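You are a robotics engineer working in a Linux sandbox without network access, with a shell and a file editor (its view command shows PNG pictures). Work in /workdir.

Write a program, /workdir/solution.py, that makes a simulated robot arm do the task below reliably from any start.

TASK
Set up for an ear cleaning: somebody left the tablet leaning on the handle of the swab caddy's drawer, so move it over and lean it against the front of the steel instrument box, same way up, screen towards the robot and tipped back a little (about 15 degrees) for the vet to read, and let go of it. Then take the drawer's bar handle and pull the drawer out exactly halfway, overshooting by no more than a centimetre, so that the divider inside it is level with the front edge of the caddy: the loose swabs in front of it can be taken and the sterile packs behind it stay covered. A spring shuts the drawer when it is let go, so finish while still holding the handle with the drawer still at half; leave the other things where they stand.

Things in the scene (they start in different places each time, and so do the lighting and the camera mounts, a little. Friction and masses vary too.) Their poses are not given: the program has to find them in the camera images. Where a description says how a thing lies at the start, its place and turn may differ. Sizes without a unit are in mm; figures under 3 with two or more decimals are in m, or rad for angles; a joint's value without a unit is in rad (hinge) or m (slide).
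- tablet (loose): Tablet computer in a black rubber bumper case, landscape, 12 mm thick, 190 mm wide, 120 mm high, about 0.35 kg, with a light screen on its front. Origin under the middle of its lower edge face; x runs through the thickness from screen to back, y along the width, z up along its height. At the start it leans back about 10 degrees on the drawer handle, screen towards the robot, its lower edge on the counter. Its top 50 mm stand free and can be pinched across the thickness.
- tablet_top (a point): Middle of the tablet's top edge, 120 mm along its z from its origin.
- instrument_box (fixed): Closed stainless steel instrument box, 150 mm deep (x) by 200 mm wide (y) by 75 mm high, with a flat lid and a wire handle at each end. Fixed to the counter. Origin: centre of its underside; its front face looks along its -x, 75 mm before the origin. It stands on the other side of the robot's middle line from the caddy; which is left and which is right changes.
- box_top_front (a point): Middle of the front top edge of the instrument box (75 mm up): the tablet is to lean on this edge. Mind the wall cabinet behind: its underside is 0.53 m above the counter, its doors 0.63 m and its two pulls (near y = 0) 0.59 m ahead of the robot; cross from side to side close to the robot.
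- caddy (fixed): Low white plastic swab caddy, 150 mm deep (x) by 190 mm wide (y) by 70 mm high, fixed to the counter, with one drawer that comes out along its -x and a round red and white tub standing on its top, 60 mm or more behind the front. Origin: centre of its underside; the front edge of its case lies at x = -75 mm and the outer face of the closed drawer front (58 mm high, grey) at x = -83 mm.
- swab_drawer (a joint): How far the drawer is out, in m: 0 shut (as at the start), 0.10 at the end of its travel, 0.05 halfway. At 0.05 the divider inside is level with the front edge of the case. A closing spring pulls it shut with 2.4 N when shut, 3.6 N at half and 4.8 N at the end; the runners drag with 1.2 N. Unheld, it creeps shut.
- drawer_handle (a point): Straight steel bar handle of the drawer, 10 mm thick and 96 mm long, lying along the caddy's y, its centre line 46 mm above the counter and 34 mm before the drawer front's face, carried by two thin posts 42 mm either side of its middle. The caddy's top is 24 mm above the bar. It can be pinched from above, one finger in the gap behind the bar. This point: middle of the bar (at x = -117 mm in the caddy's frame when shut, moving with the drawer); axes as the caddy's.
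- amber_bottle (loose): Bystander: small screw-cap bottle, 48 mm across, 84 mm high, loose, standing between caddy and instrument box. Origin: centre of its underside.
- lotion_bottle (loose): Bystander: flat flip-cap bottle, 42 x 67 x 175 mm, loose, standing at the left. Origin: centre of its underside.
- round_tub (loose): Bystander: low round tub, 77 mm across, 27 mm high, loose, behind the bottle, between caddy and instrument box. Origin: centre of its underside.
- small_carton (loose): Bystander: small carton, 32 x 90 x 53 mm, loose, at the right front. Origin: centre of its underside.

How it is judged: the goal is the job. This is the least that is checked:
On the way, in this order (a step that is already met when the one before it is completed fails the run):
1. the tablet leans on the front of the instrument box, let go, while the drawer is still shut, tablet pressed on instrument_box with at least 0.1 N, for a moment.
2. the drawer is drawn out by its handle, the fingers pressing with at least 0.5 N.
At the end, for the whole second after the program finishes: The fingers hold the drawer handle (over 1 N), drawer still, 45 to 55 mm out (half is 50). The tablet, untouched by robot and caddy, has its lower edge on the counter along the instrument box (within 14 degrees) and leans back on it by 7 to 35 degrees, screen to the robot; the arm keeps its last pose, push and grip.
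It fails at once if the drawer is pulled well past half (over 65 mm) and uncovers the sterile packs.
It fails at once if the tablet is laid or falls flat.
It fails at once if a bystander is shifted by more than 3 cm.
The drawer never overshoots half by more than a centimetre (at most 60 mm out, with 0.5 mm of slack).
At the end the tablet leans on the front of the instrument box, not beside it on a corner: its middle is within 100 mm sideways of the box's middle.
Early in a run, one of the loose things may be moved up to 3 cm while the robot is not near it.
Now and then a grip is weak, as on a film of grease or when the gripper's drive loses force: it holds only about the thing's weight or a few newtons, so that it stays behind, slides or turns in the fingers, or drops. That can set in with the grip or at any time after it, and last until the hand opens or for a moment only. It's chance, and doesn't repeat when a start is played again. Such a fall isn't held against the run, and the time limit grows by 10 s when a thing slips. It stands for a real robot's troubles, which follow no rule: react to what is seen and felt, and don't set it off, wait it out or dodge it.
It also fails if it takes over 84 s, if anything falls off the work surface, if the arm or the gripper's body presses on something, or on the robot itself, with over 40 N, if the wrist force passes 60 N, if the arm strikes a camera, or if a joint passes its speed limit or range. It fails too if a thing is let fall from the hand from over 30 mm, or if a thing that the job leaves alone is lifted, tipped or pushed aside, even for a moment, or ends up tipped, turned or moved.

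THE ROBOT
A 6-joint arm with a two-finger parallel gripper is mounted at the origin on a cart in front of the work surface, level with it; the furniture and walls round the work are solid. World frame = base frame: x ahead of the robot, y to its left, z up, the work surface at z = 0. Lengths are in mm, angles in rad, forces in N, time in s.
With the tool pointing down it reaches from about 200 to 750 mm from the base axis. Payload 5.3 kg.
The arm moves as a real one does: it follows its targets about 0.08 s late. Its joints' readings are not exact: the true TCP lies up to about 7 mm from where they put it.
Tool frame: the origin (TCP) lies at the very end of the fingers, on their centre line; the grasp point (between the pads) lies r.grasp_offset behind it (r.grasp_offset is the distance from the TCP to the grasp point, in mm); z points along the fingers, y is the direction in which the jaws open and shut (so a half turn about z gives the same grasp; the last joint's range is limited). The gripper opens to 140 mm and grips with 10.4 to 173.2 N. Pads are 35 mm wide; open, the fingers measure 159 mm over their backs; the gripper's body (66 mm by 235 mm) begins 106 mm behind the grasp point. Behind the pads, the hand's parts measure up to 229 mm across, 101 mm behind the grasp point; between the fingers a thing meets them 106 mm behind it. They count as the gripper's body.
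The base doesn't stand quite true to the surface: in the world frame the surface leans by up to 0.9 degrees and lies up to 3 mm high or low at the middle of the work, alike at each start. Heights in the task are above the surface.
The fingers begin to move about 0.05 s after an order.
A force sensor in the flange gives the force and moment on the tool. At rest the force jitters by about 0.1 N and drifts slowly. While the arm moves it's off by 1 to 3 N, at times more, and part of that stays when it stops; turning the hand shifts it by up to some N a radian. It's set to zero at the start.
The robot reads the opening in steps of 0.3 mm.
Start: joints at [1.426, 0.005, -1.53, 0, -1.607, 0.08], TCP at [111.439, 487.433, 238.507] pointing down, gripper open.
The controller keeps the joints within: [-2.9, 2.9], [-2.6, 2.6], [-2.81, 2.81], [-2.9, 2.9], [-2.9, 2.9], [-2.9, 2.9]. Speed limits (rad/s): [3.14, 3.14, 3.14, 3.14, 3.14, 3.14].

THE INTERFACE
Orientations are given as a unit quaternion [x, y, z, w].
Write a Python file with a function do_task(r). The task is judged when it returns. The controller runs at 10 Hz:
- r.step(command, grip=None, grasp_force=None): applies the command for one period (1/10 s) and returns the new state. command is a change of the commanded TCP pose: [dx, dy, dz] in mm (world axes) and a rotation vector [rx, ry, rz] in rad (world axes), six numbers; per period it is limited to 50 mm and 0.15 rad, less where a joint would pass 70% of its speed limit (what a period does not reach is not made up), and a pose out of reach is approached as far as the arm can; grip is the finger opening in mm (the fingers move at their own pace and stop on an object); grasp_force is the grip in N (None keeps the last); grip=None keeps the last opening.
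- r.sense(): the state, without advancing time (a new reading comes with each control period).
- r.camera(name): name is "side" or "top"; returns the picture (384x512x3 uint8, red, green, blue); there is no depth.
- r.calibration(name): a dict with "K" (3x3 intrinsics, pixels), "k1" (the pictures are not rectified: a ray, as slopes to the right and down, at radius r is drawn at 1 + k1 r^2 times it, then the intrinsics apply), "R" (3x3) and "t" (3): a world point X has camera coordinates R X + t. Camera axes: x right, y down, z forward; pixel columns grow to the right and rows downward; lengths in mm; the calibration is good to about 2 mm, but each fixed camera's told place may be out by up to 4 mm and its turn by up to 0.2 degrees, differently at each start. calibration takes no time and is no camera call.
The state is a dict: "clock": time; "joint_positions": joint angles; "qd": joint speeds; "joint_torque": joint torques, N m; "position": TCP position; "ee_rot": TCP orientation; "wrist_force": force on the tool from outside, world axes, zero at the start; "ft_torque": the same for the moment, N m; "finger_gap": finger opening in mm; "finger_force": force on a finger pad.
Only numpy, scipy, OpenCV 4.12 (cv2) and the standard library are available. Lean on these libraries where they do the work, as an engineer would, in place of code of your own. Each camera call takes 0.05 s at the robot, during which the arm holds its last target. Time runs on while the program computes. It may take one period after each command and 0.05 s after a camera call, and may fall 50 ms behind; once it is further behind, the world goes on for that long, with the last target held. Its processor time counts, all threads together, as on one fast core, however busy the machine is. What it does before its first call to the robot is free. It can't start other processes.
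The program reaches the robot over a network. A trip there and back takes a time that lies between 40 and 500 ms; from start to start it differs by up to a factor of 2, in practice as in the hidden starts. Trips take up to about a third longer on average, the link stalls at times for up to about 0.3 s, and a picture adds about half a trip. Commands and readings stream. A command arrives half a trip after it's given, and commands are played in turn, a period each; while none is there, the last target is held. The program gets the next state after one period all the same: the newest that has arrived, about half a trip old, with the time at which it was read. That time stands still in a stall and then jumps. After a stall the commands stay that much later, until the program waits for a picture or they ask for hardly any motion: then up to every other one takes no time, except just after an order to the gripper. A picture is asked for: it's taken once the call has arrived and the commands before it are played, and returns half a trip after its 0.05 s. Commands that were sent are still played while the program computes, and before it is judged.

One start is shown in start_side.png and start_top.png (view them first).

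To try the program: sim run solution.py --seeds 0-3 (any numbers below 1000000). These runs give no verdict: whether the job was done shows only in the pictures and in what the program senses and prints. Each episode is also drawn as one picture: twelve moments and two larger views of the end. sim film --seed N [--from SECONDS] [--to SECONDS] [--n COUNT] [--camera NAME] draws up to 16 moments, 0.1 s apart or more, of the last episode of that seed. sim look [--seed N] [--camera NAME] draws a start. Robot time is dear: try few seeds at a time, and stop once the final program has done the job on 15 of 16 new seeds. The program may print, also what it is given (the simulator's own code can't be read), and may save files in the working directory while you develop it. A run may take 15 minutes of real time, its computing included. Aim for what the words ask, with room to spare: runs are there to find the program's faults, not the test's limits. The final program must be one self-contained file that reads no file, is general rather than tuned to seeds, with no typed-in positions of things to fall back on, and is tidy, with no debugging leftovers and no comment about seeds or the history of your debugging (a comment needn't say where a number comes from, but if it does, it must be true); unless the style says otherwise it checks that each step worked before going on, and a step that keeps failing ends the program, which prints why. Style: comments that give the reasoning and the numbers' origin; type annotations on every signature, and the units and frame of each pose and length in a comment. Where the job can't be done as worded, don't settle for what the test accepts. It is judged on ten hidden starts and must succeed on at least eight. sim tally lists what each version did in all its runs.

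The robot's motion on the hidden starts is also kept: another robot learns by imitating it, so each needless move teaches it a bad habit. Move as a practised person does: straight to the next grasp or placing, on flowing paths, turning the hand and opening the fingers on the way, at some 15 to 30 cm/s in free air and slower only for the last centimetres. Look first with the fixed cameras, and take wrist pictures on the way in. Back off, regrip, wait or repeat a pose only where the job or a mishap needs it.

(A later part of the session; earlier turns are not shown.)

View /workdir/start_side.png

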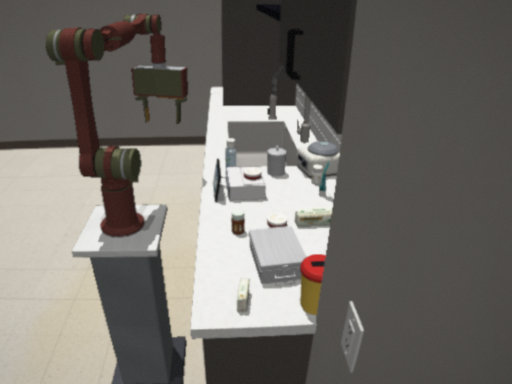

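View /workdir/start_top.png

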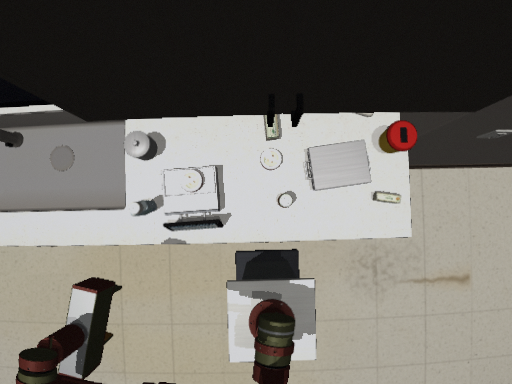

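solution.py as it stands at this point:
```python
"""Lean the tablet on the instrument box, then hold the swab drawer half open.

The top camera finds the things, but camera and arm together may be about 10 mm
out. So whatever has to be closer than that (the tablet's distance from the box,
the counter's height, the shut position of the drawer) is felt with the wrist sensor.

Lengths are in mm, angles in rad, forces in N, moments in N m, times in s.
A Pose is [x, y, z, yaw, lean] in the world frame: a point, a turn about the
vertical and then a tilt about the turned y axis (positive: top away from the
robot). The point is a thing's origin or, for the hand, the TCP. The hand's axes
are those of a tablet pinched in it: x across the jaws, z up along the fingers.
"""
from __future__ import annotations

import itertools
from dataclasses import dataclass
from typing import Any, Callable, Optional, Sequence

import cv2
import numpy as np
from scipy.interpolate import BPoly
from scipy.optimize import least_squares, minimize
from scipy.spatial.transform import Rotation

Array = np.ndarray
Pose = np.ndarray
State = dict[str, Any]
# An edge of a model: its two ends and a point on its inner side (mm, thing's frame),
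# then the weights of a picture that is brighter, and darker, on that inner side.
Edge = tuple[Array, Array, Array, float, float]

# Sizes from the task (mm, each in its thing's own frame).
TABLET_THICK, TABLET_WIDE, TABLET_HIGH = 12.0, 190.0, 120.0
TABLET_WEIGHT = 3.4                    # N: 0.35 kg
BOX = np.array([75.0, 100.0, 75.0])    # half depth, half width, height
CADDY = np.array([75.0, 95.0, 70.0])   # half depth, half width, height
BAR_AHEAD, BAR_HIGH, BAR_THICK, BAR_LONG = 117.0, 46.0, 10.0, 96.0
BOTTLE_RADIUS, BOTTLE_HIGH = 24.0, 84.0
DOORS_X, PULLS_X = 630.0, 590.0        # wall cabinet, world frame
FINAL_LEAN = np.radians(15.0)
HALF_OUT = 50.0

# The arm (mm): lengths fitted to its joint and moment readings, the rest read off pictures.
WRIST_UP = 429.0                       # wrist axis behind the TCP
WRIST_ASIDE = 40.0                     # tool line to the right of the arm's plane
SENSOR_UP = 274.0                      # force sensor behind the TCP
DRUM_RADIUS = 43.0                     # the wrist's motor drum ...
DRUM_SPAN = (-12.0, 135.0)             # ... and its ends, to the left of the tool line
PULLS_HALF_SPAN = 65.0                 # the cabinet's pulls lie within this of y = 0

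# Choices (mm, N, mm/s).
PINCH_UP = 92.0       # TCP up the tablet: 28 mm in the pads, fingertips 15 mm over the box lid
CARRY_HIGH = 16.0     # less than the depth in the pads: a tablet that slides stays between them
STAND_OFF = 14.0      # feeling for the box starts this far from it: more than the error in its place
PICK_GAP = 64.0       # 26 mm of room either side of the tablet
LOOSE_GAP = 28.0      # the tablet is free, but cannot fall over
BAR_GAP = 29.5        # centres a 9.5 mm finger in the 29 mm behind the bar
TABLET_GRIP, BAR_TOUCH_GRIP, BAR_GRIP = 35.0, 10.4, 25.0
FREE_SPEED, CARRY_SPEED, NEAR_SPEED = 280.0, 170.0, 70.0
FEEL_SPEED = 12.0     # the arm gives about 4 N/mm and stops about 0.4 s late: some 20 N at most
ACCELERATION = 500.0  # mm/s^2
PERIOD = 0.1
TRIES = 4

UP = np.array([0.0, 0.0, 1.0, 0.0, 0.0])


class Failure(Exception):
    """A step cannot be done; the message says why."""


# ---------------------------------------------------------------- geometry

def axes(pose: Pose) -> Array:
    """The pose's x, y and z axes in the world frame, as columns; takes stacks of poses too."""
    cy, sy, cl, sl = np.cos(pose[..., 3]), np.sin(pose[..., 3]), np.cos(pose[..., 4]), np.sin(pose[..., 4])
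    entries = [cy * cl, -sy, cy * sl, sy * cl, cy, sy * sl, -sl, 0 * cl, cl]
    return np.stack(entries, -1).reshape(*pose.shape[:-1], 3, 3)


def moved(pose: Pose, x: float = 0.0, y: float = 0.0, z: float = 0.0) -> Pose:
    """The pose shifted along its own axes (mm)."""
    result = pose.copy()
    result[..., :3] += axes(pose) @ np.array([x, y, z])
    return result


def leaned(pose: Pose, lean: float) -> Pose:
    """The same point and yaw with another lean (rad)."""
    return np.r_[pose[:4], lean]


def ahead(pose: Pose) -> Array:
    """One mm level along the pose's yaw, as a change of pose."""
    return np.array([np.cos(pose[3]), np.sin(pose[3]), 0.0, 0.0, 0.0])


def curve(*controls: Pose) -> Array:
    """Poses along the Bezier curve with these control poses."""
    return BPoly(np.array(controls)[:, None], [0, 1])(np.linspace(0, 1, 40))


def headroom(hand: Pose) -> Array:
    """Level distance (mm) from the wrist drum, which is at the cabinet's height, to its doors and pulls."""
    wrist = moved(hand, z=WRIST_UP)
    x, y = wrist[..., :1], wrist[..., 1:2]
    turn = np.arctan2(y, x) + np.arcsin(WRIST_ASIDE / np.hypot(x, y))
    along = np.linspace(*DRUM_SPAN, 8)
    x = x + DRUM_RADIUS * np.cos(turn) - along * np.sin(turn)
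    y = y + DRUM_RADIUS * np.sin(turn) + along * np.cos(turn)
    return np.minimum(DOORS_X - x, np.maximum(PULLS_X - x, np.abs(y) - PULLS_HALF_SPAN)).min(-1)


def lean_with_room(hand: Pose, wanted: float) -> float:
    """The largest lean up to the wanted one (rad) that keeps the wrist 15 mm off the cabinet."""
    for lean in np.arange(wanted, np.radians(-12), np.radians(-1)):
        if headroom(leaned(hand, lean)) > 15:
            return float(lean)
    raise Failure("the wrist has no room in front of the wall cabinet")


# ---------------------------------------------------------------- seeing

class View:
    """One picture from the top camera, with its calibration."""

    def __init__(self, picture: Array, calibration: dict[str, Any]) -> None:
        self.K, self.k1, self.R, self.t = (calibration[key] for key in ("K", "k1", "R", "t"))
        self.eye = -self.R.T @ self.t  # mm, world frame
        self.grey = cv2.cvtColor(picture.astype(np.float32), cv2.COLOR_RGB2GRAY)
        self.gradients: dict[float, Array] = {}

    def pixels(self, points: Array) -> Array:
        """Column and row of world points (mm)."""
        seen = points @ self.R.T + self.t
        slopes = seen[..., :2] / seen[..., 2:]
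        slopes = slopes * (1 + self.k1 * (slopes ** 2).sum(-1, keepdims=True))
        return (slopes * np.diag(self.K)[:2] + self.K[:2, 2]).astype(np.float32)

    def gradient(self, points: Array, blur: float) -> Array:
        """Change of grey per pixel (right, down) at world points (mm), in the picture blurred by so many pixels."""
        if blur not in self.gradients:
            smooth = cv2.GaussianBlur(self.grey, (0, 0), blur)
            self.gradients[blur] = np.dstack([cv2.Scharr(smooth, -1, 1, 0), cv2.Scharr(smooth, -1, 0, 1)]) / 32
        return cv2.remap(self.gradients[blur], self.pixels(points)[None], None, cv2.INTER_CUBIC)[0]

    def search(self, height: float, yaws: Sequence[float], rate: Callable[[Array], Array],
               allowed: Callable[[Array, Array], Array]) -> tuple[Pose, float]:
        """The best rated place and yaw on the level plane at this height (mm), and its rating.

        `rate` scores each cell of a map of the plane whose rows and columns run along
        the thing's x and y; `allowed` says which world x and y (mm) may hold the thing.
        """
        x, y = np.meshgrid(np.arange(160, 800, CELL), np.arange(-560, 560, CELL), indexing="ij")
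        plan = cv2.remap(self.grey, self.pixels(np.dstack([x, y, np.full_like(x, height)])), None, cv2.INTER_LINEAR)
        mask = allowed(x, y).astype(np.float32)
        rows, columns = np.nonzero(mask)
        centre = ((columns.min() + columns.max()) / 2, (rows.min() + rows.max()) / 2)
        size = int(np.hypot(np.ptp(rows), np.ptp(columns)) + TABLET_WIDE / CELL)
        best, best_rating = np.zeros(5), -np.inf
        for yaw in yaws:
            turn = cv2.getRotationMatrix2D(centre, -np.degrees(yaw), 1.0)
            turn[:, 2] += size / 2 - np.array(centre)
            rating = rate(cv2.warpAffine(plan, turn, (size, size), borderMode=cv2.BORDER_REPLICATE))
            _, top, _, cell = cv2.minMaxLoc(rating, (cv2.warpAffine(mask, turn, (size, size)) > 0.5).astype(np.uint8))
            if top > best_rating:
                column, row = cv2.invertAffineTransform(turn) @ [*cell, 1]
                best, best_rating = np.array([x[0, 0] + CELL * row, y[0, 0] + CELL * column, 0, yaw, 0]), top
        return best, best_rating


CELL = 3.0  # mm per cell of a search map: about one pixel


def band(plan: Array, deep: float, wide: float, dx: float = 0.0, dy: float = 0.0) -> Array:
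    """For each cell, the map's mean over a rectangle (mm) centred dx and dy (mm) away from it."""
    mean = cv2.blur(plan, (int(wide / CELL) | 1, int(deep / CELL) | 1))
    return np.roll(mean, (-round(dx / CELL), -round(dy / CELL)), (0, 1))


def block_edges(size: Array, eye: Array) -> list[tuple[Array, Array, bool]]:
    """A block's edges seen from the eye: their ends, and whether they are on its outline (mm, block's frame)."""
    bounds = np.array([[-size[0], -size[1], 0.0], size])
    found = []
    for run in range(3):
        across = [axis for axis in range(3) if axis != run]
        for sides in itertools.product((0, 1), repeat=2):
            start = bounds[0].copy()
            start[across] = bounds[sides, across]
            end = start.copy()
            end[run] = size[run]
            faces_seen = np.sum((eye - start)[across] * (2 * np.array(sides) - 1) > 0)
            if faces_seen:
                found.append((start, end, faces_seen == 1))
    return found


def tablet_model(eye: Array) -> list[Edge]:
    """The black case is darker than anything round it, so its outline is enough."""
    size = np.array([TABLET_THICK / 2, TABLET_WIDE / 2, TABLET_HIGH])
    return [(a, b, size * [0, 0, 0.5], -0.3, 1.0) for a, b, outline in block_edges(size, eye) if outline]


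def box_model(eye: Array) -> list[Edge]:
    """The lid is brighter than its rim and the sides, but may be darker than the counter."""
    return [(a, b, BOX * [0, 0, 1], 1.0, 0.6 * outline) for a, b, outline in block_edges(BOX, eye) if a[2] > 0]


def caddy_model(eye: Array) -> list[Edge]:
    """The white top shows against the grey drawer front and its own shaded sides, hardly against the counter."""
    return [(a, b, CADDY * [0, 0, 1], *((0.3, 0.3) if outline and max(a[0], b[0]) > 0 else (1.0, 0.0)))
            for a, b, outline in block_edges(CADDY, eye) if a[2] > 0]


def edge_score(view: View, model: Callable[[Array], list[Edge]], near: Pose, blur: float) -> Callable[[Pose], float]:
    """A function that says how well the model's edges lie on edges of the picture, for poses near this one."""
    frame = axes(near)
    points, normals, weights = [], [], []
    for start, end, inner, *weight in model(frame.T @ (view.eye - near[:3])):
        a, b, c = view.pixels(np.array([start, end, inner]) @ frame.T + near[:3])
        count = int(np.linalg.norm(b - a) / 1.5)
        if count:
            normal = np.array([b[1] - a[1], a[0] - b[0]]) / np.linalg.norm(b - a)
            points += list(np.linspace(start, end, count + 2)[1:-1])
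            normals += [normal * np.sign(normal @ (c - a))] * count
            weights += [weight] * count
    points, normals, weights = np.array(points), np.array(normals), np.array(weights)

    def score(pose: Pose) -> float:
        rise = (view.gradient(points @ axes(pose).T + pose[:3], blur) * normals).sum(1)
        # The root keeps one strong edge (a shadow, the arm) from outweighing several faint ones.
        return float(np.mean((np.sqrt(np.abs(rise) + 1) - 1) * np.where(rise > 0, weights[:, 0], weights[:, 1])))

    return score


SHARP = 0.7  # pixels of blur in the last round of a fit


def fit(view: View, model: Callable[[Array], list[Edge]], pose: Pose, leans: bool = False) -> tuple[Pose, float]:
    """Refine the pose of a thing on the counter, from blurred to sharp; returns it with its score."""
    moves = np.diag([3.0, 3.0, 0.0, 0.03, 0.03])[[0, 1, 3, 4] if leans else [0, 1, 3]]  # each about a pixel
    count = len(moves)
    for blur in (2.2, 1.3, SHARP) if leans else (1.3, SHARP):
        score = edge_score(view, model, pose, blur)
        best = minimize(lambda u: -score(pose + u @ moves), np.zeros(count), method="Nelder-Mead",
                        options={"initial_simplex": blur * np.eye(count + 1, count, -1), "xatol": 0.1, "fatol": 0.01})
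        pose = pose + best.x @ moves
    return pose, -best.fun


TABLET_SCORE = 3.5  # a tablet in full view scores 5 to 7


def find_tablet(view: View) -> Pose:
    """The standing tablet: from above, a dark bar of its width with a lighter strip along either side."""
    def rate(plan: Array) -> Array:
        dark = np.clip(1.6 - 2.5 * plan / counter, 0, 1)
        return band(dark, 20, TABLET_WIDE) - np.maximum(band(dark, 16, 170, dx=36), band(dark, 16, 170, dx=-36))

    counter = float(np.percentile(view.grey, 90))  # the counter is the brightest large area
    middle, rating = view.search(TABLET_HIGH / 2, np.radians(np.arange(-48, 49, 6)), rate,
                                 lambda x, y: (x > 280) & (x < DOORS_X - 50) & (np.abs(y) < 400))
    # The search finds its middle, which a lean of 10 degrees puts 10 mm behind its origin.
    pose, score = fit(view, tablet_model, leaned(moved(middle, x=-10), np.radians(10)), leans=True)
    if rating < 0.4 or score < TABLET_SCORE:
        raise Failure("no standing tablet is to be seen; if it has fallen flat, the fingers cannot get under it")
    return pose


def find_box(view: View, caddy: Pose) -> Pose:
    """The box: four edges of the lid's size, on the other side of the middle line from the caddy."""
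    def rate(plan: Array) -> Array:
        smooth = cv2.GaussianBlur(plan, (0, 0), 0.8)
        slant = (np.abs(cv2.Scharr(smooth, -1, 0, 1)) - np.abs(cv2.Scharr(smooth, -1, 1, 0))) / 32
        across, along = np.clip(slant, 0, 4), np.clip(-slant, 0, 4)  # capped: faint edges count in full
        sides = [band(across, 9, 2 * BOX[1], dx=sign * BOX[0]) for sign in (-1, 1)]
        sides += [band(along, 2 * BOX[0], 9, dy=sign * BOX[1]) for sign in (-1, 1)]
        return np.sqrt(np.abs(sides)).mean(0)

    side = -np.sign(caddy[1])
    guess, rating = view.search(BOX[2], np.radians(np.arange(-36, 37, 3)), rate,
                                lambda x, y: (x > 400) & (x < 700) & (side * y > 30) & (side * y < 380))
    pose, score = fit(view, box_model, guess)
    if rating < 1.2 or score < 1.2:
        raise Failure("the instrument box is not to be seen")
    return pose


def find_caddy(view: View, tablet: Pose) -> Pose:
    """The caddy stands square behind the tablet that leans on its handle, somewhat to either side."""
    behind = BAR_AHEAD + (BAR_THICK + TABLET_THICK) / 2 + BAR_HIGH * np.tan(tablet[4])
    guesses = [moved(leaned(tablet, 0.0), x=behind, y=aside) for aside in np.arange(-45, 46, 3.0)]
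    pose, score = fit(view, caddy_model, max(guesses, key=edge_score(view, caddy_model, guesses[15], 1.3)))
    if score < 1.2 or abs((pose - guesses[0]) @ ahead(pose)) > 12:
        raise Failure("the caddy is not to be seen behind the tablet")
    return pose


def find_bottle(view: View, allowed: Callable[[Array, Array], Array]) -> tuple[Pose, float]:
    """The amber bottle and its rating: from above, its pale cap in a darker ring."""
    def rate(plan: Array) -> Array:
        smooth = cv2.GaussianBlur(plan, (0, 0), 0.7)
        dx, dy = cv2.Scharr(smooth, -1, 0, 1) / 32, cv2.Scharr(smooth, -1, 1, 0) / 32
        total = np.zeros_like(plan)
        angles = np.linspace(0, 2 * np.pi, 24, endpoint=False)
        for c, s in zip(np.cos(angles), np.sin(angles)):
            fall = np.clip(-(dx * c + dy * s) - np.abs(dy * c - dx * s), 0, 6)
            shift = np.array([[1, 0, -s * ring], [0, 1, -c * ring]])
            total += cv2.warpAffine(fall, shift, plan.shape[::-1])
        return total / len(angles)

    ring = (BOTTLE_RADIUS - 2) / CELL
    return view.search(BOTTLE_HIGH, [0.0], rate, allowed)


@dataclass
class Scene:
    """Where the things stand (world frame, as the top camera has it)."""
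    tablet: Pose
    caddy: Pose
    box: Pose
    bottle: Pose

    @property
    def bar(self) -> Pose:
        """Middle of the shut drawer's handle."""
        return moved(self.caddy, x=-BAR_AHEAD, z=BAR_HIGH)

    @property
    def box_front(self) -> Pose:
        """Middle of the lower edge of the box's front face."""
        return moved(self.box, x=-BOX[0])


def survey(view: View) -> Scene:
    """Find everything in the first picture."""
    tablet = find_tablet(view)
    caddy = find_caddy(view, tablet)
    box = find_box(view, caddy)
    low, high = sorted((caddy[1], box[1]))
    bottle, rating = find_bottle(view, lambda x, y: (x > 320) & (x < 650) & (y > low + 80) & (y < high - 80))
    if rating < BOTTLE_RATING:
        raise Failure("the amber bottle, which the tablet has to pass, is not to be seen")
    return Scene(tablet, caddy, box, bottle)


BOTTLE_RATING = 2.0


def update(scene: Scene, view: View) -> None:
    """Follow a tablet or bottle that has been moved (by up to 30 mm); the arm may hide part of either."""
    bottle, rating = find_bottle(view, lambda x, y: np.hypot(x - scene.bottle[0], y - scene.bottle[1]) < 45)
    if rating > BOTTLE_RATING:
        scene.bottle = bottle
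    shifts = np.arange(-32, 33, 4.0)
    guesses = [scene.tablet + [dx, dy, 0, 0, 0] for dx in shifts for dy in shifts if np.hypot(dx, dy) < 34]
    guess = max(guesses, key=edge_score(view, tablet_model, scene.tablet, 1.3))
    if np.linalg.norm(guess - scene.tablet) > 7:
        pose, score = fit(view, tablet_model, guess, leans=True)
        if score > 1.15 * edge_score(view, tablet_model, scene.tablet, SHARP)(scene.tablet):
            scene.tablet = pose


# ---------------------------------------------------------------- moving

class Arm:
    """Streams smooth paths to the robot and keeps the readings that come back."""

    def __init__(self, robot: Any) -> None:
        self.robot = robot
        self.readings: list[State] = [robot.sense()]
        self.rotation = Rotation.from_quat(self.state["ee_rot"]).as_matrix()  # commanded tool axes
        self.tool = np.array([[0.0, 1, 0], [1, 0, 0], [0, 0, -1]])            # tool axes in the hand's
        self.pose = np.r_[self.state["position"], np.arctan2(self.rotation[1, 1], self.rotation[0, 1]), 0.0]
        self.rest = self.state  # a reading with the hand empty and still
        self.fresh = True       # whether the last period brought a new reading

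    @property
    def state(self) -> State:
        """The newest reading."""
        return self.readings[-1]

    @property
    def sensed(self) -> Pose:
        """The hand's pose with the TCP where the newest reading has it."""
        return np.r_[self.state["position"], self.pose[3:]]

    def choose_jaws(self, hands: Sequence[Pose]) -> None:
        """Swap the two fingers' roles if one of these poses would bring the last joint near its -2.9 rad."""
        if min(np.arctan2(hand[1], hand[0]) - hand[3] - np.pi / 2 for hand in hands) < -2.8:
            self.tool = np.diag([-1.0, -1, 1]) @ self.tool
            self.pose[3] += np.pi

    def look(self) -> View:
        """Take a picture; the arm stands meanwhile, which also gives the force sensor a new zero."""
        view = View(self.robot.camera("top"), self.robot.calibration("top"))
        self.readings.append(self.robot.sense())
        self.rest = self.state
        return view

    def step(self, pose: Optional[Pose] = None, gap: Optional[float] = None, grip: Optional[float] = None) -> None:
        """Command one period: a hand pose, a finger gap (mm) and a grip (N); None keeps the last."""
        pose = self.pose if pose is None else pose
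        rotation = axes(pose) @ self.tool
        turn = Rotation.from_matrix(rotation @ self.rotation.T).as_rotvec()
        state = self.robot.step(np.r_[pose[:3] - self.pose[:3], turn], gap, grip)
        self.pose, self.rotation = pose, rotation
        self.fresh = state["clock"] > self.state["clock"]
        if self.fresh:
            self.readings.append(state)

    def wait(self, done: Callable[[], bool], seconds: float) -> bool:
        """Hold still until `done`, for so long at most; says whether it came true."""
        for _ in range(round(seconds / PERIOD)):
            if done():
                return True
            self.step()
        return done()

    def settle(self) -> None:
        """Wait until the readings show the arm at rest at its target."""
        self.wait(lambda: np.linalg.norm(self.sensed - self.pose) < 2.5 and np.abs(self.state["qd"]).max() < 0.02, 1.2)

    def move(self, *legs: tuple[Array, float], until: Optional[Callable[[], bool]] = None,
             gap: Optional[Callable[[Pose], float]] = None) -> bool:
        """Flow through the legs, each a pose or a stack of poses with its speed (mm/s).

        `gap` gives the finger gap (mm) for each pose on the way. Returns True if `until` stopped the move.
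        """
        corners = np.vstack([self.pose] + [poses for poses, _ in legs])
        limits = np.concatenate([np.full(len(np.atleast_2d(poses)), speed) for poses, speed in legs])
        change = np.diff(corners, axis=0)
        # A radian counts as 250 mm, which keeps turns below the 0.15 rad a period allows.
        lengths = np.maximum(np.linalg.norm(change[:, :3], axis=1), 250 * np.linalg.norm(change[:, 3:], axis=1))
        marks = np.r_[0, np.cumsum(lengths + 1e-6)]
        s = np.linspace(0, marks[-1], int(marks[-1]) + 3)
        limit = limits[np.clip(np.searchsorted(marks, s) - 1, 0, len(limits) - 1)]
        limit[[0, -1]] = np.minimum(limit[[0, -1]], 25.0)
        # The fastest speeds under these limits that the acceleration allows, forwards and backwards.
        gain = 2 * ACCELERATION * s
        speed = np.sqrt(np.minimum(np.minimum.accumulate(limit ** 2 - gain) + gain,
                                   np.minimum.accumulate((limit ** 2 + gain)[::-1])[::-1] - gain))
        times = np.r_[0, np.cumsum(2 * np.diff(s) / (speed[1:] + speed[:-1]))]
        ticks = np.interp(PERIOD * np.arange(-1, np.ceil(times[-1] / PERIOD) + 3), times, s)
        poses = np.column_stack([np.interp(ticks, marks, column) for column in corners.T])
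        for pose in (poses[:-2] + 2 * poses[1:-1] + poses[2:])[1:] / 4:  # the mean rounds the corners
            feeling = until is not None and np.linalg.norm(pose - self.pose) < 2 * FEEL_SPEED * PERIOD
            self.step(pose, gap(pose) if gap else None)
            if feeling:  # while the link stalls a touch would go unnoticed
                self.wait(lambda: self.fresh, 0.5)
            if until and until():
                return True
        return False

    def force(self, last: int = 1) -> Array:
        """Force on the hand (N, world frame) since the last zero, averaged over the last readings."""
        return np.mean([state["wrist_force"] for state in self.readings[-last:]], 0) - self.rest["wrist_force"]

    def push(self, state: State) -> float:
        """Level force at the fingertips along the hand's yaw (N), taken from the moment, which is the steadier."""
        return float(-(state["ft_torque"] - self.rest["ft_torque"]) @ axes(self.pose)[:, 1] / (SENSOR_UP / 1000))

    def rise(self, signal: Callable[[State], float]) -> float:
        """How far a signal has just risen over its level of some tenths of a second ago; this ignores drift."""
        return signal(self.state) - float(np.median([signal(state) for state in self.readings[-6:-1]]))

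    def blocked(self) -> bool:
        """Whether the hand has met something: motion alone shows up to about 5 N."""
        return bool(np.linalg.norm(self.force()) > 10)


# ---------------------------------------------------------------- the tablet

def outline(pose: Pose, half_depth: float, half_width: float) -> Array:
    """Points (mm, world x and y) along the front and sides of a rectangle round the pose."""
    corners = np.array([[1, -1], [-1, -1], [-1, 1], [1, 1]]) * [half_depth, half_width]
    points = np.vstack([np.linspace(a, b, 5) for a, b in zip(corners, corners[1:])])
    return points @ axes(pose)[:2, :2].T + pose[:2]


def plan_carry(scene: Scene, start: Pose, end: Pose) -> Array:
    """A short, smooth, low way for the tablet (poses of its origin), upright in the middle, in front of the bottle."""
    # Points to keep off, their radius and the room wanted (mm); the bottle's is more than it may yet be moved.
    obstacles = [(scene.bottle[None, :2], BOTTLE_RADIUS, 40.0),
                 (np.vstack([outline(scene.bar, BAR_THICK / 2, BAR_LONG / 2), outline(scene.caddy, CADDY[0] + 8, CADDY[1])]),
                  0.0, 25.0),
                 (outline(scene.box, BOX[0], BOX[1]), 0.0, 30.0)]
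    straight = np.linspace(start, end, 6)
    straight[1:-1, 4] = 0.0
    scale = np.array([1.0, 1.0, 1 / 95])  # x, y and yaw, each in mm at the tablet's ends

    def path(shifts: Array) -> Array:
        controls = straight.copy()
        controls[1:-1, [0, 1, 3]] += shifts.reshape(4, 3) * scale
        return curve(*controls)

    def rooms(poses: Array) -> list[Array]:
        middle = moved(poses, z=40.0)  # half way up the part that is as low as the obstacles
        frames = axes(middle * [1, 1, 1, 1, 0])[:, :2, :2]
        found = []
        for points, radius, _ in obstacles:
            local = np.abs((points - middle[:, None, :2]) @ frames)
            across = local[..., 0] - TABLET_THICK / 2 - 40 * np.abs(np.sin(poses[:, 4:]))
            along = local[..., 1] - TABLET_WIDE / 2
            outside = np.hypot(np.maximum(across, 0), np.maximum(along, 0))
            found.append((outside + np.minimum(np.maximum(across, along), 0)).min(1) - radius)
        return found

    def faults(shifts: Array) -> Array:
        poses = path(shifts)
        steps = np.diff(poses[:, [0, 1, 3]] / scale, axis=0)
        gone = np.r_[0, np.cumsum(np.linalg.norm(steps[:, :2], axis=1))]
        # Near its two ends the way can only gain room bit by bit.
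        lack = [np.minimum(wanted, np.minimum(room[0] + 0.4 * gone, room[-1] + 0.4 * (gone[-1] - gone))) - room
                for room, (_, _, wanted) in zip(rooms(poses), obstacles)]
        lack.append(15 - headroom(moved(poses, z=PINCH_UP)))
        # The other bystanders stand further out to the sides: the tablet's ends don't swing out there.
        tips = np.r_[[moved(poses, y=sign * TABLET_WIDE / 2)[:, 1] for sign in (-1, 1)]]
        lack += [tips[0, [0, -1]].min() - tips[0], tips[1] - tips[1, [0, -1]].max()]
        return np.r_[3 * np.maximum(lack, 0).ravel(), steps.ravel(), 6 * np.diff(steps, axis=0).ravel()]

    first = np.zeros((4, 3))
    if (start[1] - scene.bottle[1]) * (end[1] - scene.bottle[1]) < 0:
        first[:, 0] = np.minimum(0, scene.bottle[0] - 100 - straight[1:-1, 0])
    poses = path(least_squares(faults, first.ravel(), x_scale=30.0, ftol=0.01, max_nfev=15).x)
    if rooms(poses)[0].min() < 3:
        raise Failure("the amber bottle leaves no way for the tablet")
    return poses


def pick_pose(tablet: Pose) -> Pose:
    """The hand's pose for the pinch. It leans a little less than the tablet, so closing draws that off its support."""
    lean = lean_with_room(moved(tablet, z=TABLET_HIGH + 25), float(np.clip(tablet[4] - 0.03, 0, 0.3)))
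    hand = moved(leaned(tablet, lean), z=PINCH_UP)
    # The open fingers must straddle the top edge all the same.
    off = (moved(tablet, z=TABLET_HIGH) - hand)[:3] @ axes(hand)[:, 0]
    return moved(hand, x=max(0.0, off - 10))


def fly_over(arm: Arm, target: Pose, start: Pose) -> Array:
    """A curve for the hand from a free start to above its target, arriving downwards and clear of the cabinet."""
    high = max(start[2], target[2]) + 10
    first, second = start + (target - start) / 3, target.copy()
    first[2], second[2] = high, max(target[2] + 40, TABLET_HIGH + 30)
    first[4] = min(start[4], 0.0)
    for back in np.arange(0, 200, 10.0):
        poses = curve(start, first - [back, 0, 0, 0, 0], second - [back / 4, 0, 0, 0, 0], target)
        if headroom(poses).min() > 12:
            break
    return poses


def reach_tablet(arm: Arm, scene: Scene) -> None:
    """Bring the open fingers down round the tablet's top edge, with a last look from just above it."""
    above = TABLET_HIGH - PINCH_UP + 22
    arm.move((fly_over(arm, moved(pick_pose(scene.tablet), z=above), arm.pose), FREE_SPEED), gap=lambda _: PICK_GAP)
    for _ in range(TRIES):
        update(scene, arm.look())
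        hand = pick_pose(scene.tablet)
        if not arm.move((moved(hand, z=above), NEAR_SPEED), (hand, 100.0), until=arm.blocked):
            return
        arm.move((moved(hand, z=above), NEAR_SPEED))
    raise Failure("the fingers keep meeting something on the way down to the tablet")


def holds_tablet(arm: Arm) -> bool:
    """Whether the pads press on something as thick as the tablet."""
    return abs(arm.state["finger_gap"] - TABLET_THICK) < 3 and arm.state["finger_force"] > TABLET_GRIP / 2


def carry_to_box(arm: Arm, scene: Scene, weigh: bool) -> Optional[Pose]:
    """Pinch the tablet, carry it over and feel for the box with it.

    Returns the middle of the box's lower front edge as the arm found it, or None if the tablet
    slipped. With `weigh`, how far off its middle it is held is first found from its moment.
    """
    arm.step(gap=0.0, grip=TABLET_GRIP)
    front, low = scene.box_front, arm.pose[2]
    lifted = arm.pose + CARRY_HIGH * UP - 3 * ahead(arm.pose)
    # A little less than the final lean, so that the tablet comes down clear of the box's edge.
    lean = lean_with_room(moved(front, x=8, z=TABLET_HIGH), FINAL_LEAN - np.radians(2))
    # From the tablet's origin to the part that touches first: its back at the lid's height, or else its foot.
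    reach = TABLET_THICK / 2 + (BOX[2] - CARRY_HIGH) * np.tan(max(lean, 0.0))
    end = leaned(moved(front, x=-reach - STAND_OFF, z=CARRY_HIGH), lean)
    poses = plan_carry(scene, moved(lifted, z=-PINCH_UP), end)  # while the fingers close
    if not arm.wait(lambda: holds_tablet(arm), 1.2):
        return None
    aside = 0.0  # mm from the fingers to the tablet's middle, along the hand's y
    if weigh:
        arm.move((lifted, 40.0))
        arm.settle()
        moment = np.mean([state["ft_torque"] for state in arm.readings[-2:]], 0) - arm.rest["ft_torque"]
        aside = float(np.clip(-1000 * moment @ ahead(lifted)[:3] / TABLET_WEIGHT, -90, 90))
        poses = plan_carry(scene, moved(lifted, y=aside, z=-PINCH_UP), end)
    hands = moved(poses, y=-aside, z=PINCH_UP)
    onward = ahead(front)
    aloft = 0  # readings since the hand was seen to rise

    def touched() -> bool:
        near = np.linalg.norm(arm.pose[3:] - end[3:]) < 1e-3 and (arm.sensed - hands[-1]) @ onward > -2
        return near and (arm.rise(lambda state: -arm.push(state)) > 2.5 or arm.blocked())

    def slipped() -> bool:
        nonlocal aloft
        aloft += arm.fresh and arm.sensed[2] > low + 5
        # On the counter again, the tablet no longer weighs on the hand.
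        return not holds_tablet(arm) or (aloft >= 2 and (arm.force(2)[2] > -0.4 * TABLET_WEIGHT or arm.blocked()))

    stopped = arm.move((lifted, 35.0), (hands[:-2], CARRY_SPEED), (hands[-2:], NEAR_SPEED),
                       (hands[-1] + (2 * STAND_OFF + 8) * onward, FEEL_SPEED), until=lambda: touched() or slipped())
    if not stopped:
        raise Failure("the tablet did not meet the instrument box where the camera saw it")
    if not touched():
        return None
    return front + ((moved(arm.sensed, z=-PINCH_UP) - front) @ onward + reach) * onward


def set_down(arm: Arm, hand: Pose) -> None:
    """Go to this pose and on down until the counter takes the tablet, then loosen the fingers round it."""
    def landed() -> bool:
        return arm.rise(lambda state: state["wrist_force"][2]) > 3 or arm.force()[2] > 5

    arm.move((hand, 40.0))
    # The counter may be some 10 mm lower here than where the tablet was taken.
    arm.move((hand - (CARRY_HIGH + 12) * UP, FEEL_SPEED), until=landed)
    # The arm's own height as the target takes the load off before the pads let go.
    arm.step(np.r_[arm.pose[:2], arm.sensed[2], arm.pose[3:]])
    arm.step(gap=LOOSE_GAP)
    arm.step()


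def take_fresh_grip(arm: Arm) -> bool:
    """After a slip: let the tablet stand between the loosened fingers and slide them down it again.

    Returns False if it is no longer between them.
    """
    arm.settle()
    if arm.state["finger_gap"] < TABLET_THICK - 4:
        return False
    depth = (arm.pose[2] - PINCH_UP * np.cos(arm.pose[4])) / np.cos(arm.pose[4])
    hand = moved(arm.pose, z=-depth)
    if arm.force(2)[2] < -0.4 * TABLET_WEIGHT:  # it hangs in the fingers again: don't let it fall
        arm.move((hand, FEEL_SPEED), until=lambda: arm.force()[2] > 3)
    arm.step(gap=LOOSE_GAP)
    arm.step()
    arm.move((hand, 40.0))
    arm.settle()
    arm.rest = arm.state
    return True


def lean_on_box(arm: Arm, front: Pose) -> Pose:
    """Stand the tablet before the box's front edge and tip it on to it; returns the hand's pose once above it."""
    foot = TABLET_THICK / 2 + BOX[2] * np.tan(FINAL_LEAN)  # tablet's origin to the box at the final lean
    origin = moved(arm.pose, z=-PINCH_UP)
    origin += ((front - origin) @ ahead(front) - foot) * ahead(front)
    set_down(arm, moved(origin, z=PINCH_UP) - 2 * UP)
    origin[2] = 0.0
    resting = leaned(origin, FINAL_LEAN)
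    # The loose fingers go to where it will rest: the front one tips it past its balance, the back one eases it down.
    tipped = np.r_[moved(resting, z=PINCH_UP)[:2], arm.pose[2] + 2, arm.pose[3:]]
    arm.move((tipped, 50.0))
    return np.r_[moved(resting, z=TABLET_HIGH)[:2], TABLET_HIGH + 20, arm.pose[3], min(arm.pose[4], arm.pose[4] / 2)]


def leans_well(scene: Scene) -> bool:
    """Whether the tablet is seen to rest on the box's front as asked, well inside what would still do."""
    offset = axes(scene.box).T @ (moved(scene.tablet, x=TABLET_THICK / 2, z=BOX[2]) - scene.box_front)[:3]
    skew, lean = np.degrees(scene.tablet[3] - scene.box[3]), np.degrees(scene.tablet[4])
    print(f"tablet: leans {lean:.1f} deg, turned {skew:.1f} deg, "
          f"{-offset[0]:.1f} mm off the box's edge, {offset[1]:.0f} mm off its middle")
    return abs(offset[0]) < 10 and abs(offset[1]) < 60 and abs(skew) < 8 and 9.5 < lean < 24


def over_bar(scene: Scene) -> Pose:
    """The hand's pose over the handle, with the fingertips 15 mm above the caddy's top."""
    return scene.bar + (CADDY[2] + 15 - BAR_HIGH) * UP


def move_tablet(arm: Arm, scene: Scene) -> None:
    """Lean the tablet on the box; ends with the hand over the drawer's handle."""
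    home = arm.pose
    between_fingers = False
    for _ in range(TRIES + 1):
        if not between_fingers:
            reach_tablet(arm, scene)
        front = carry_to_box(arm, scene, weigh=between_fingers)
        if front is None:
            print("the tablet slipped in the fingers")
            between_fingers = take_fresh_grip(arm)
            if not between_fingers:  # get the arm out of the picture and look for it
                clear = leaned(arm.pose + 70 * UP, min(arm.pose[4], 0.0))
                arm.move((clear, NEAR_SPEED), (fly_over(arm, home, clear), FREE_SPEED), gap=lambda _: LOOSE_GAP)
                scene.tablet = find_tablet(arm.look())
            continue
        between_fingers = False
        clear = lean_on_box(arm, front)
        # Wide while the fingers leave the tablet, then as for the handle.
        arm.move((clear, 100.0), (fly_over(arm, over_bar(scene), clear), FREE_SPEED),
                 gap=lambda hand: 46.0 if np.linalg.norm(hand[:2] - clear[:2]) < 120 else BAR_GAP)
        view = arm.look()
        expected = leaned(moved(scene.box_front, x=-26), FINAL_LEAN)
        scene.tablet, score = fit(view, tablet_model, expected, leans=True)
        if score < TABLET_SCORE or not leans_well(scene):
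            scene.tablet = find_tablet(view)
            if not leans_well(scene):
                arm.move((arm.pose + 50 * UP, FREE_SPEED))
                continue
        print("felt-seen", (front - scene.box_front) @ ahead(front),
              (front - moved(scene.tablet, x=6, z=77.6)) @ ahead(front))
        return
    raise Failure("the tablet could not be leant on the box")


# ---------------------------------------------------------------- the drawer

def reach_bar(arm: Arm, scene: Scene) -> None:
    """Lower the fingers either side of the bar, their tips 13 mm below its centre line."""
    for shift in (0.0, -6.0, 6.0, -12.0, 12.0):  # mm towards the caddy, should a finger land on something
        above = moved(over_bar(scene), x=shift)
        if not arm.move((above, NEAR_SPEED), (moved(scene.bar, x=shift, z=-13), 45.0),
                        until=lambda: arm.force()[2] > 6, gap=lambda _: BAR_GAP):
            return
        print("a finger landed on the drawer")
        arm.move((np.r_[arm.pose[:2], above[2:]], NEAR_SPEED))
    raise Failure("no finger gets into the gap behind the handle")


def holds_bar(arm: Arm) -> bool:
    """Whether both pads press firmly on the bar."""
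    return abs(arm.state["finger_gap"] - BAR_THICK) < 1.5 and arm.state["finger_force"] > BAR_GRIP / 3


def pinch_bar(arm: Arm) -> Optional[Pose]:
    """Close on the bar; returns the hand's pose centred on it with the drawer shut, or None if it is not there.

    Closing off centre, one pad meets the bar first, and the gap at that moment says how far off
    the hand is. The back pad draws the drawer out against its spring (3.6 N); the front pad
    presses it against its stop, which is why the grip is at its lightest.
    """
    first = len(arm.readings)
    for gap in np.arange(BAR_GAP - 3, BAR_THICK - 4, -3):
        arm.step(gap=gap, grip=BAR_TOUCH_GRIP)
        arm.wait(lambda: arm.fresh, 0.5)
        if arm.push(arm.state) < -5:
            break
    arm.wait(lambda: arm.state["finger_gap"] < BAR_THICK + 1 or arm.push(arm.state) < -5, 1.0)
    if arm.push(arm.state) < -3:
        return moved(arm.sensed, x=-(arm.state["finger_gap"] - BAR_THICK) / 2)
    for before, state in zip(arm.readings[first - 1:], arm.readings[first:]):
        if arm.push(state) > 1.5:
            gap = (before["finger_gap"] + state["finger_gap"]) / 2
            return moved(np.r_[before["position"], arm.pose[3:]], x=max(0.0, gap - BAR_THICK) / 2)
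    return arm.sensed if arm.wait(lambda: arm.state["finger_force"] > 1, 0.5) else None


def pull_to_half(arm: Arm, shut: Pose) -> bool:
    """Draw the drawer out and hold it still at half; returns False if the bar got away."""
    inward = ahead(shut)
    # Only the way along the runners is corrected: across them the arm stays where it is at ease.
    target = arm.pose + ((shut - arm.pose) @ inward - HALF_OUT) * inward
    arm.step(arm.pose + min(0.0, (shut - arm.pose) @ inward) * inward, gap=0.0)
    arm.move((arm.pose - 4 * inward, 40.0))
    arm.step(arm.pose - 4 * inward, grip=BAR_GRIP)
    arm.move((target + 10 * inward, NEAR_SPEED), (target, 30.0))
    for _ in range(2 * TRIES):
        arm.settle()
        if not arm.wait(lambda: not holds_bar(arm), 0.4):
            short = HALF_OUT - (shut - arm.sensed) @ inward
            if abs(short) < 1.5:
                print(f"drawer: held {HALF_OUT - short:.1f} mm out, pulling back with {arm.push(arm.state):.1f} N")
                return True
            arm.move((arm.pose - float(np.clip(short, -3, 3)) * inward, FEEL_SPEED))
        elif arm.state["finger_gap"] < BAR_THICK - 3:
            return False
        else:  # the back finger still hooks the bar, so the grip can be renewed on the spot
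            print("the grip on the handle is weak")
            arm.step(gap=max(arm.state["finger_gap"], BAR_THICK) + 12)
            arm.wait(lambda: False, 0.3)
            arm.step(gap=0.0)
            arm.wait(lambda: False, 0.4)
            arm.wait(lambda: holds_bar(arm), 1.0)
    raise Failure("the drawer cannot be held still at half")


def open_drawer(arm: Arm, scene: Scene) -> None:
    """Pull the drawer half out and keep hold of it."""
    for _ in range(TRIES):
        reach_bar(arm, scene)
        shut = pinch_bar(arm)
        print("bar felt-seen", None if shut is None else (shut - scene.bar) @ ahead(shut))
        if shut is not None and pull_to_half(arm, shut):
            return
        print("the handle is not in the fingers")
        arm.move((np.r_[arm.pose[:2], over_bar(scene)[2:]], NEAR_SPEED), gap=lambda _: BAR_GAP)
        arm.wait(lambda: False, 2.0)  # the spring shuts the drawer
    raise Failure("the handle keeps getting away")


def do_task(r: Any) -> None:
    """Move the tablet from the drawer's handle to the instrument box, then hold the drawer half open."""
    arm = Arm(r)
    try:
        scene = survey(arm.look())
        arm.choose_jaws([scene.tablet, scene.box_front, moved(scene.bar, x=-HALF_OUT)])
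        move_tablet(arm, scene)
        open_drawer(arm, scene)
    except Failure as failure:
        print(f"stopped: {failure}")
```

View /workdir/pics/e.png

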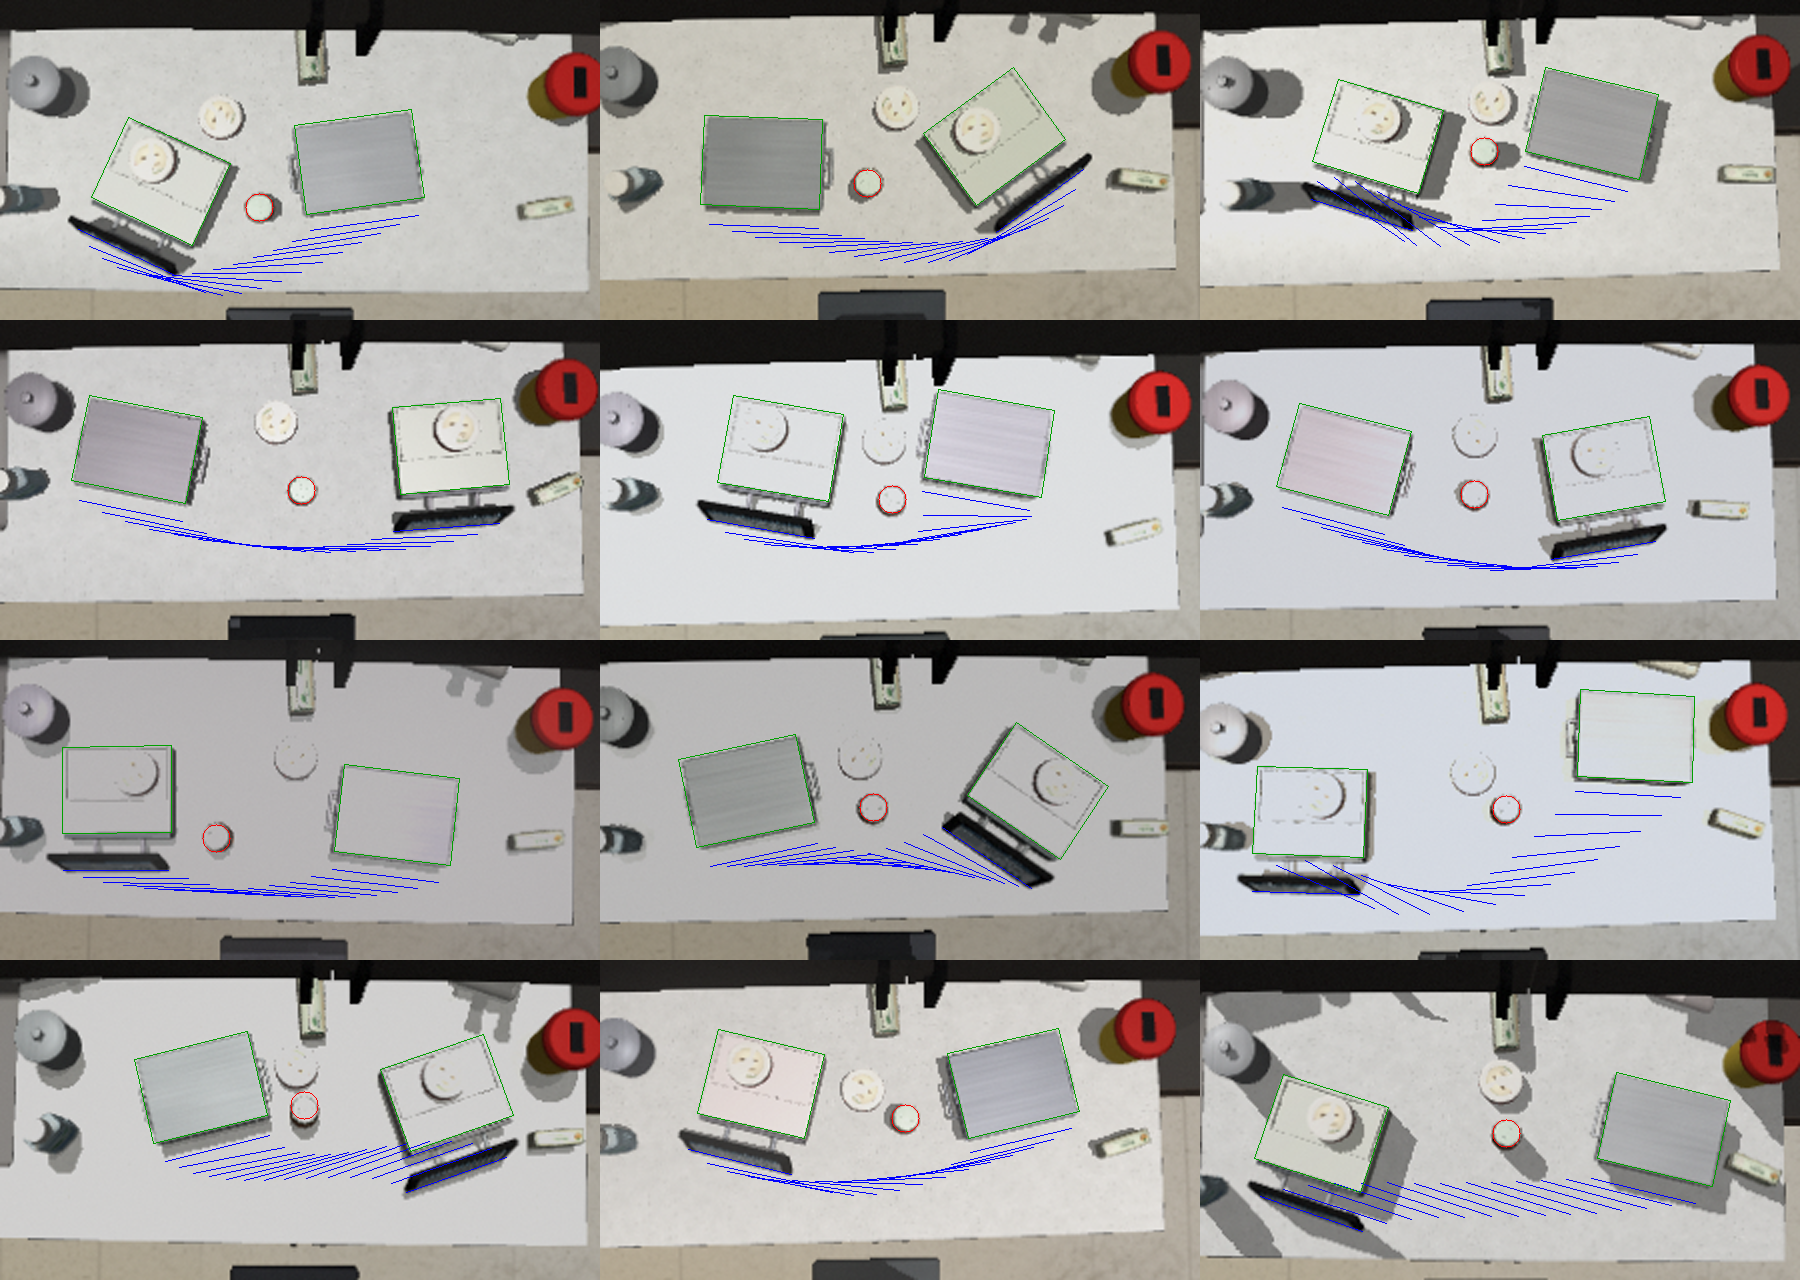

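```bash
cd /workdir; python3 - <<'E'
s=open('solution.py').read()
a=s.index('def outline(pose'); b=s.index('def pick_pose')
s=s[:a]+'''def distance(points: Array, block: Pose, half_size: Sequence[float]) -> Array:
    """Level distance (mm, negative inside) from world points to a rectangle round the block's origin."""
    beyond = np.abs((points[..., :2] - block[:2]) @ axes(block)[:2, :2]) - half_size
    return np.linalg.norm(np.maximum(beyond, 0), axis=-1) + np.minimum(beyond.max(-1), 0)


def plan_carry(scene: Scene, start: Pose, end: Pose) -> Array:
    """A short, smooth, low way for the tablet (poses of its origin), upright in the middle, in front of the bottle."""
    # Centre, half size and corner radius of each thing in the way, and the room wanted from it (mm).
    obstacles = [(scene.bottle, (0, 0), BOTTLE_RADIUS, 35.0),
                 (moved(scene.bar, x=30), (30, BAR_LONG / 2 - 5), BAR_THICK / 2, 20.0),  # with its posts
                 (scene.caddy, CADDY[:2] + [8, 0], 0.0, 25.0),                           # with the drawer's front
                 (scene.box, BOX[:2], 0.0, 30.0)]
    straight = np.linspace(start, end, 6)
    straight[1:-1, 4] = 0.0
    scale = np.array([1.0, 1.0, 1 / 150])  # x, y and yaw: a radian costs as much as 150 mm
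    spread = np.linspace(-TABLET_WIDE / 2, TABLET_WIDE / 2, 17)[:, None]

    def path(shifts: Array) -> Array:
        controls = straight.copy()
        controls[1:-1, [0, 1, 3]] += shifts.reshape(4, 3) * scale
        return curve(*controls)

    def line(poses: Array) -> Array:
        """Points across the tablet, from right to left, half way up the part that is as low as the obstacles."""
        return moved(poses, z=40.0)[:, None, :3] + spread * axes(poses)[:, None, :, 1]

    def rooms(points: Array) -> list[Array]:
        return [distance(points, pose, half).min(1) - radius - TABLET_THICK / 2 for pose, half, radius, _ in obstacles]

    def faults(shifts: Array) -> Array:
        poses = path(shifts)
        points = line(poses)
        steps = np.diff(poses[:, [0, 1, 3]] / scale, axis=0)
        gone = np.r_[0, np.cumsum(np.linalg.norm(steps[:, :2], axis=1))]
        # Near its two ends the way can only gain room bit by bit.
        lack = [np.minimum(wanted, np.minimum(room[0] + 0.4 * gone, room[-1] + 0.4 * (gone[-1] - gone))) - room
                for room, (*_, wanted) in zip(rooms(points), obstacles)]
        lack.append(15 - headroom(moved(poses, z=PINCH_UP)))
        # The other bystanders stand further out to the sides: the tablet's ends don't swing out there.
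        right, left = points[:, 0, 1], points[:, -1, 1]
        lack += [right[[0, -1]].min() - right, left - left[[0, -1]].max()]
        return np.r_[3 * np.maximum(lack, 0).ravel(), steps.ravel(), 6 * np.diff(steps, axis=0).ravel()]

    # The search starts from a way well on the robot's side of everything, and draws that tight.
    first = np.zeros((4, 3))
    first[:, 0] = min(start[0], end[0], scene.bottle[0] - 50) - 80 - straight[1:-1, 0]
    poses = path(least_squares(faults, first.ravel(), x_scale=30.0, ftol=0.01, max_nfev=20).x)
    if any(room.min() < min(5.0, room[0] - 2) for room in rooms(line(poses))):
        raise Failure("there is no free way for the tablet")
    return poses


'''+s[b:]
open('solution.py','w').write(s)
E
python3 t2.py | cut -c 1-4,125-
```

View /workdir/pics/e.png

```text
s0 [7 t 0.42 0.23 0.08
s1 [3 head 49 t 0.38 0.18 0.07
s2 [d 49 t 0.36 0.07 0.04
s3 [head 37 t 0.23 0.07 0.03
s4 [ 47 t 0.23 0.09 0.04
s5 [2 head 36 t 0.23 0.07 0.04
s6 [ad 37 t 0.23 0.08 0.04
s7 [head 55 t 0.23 0.07 0.04
s8 [ 47 t 0.24 0.06 0.04
s9 [ head 44 t 0.25 0.05 0.04
s10  37 t 0.21 0.08 0.03
s11 d 37 t 0.24 0.05 0.03
```

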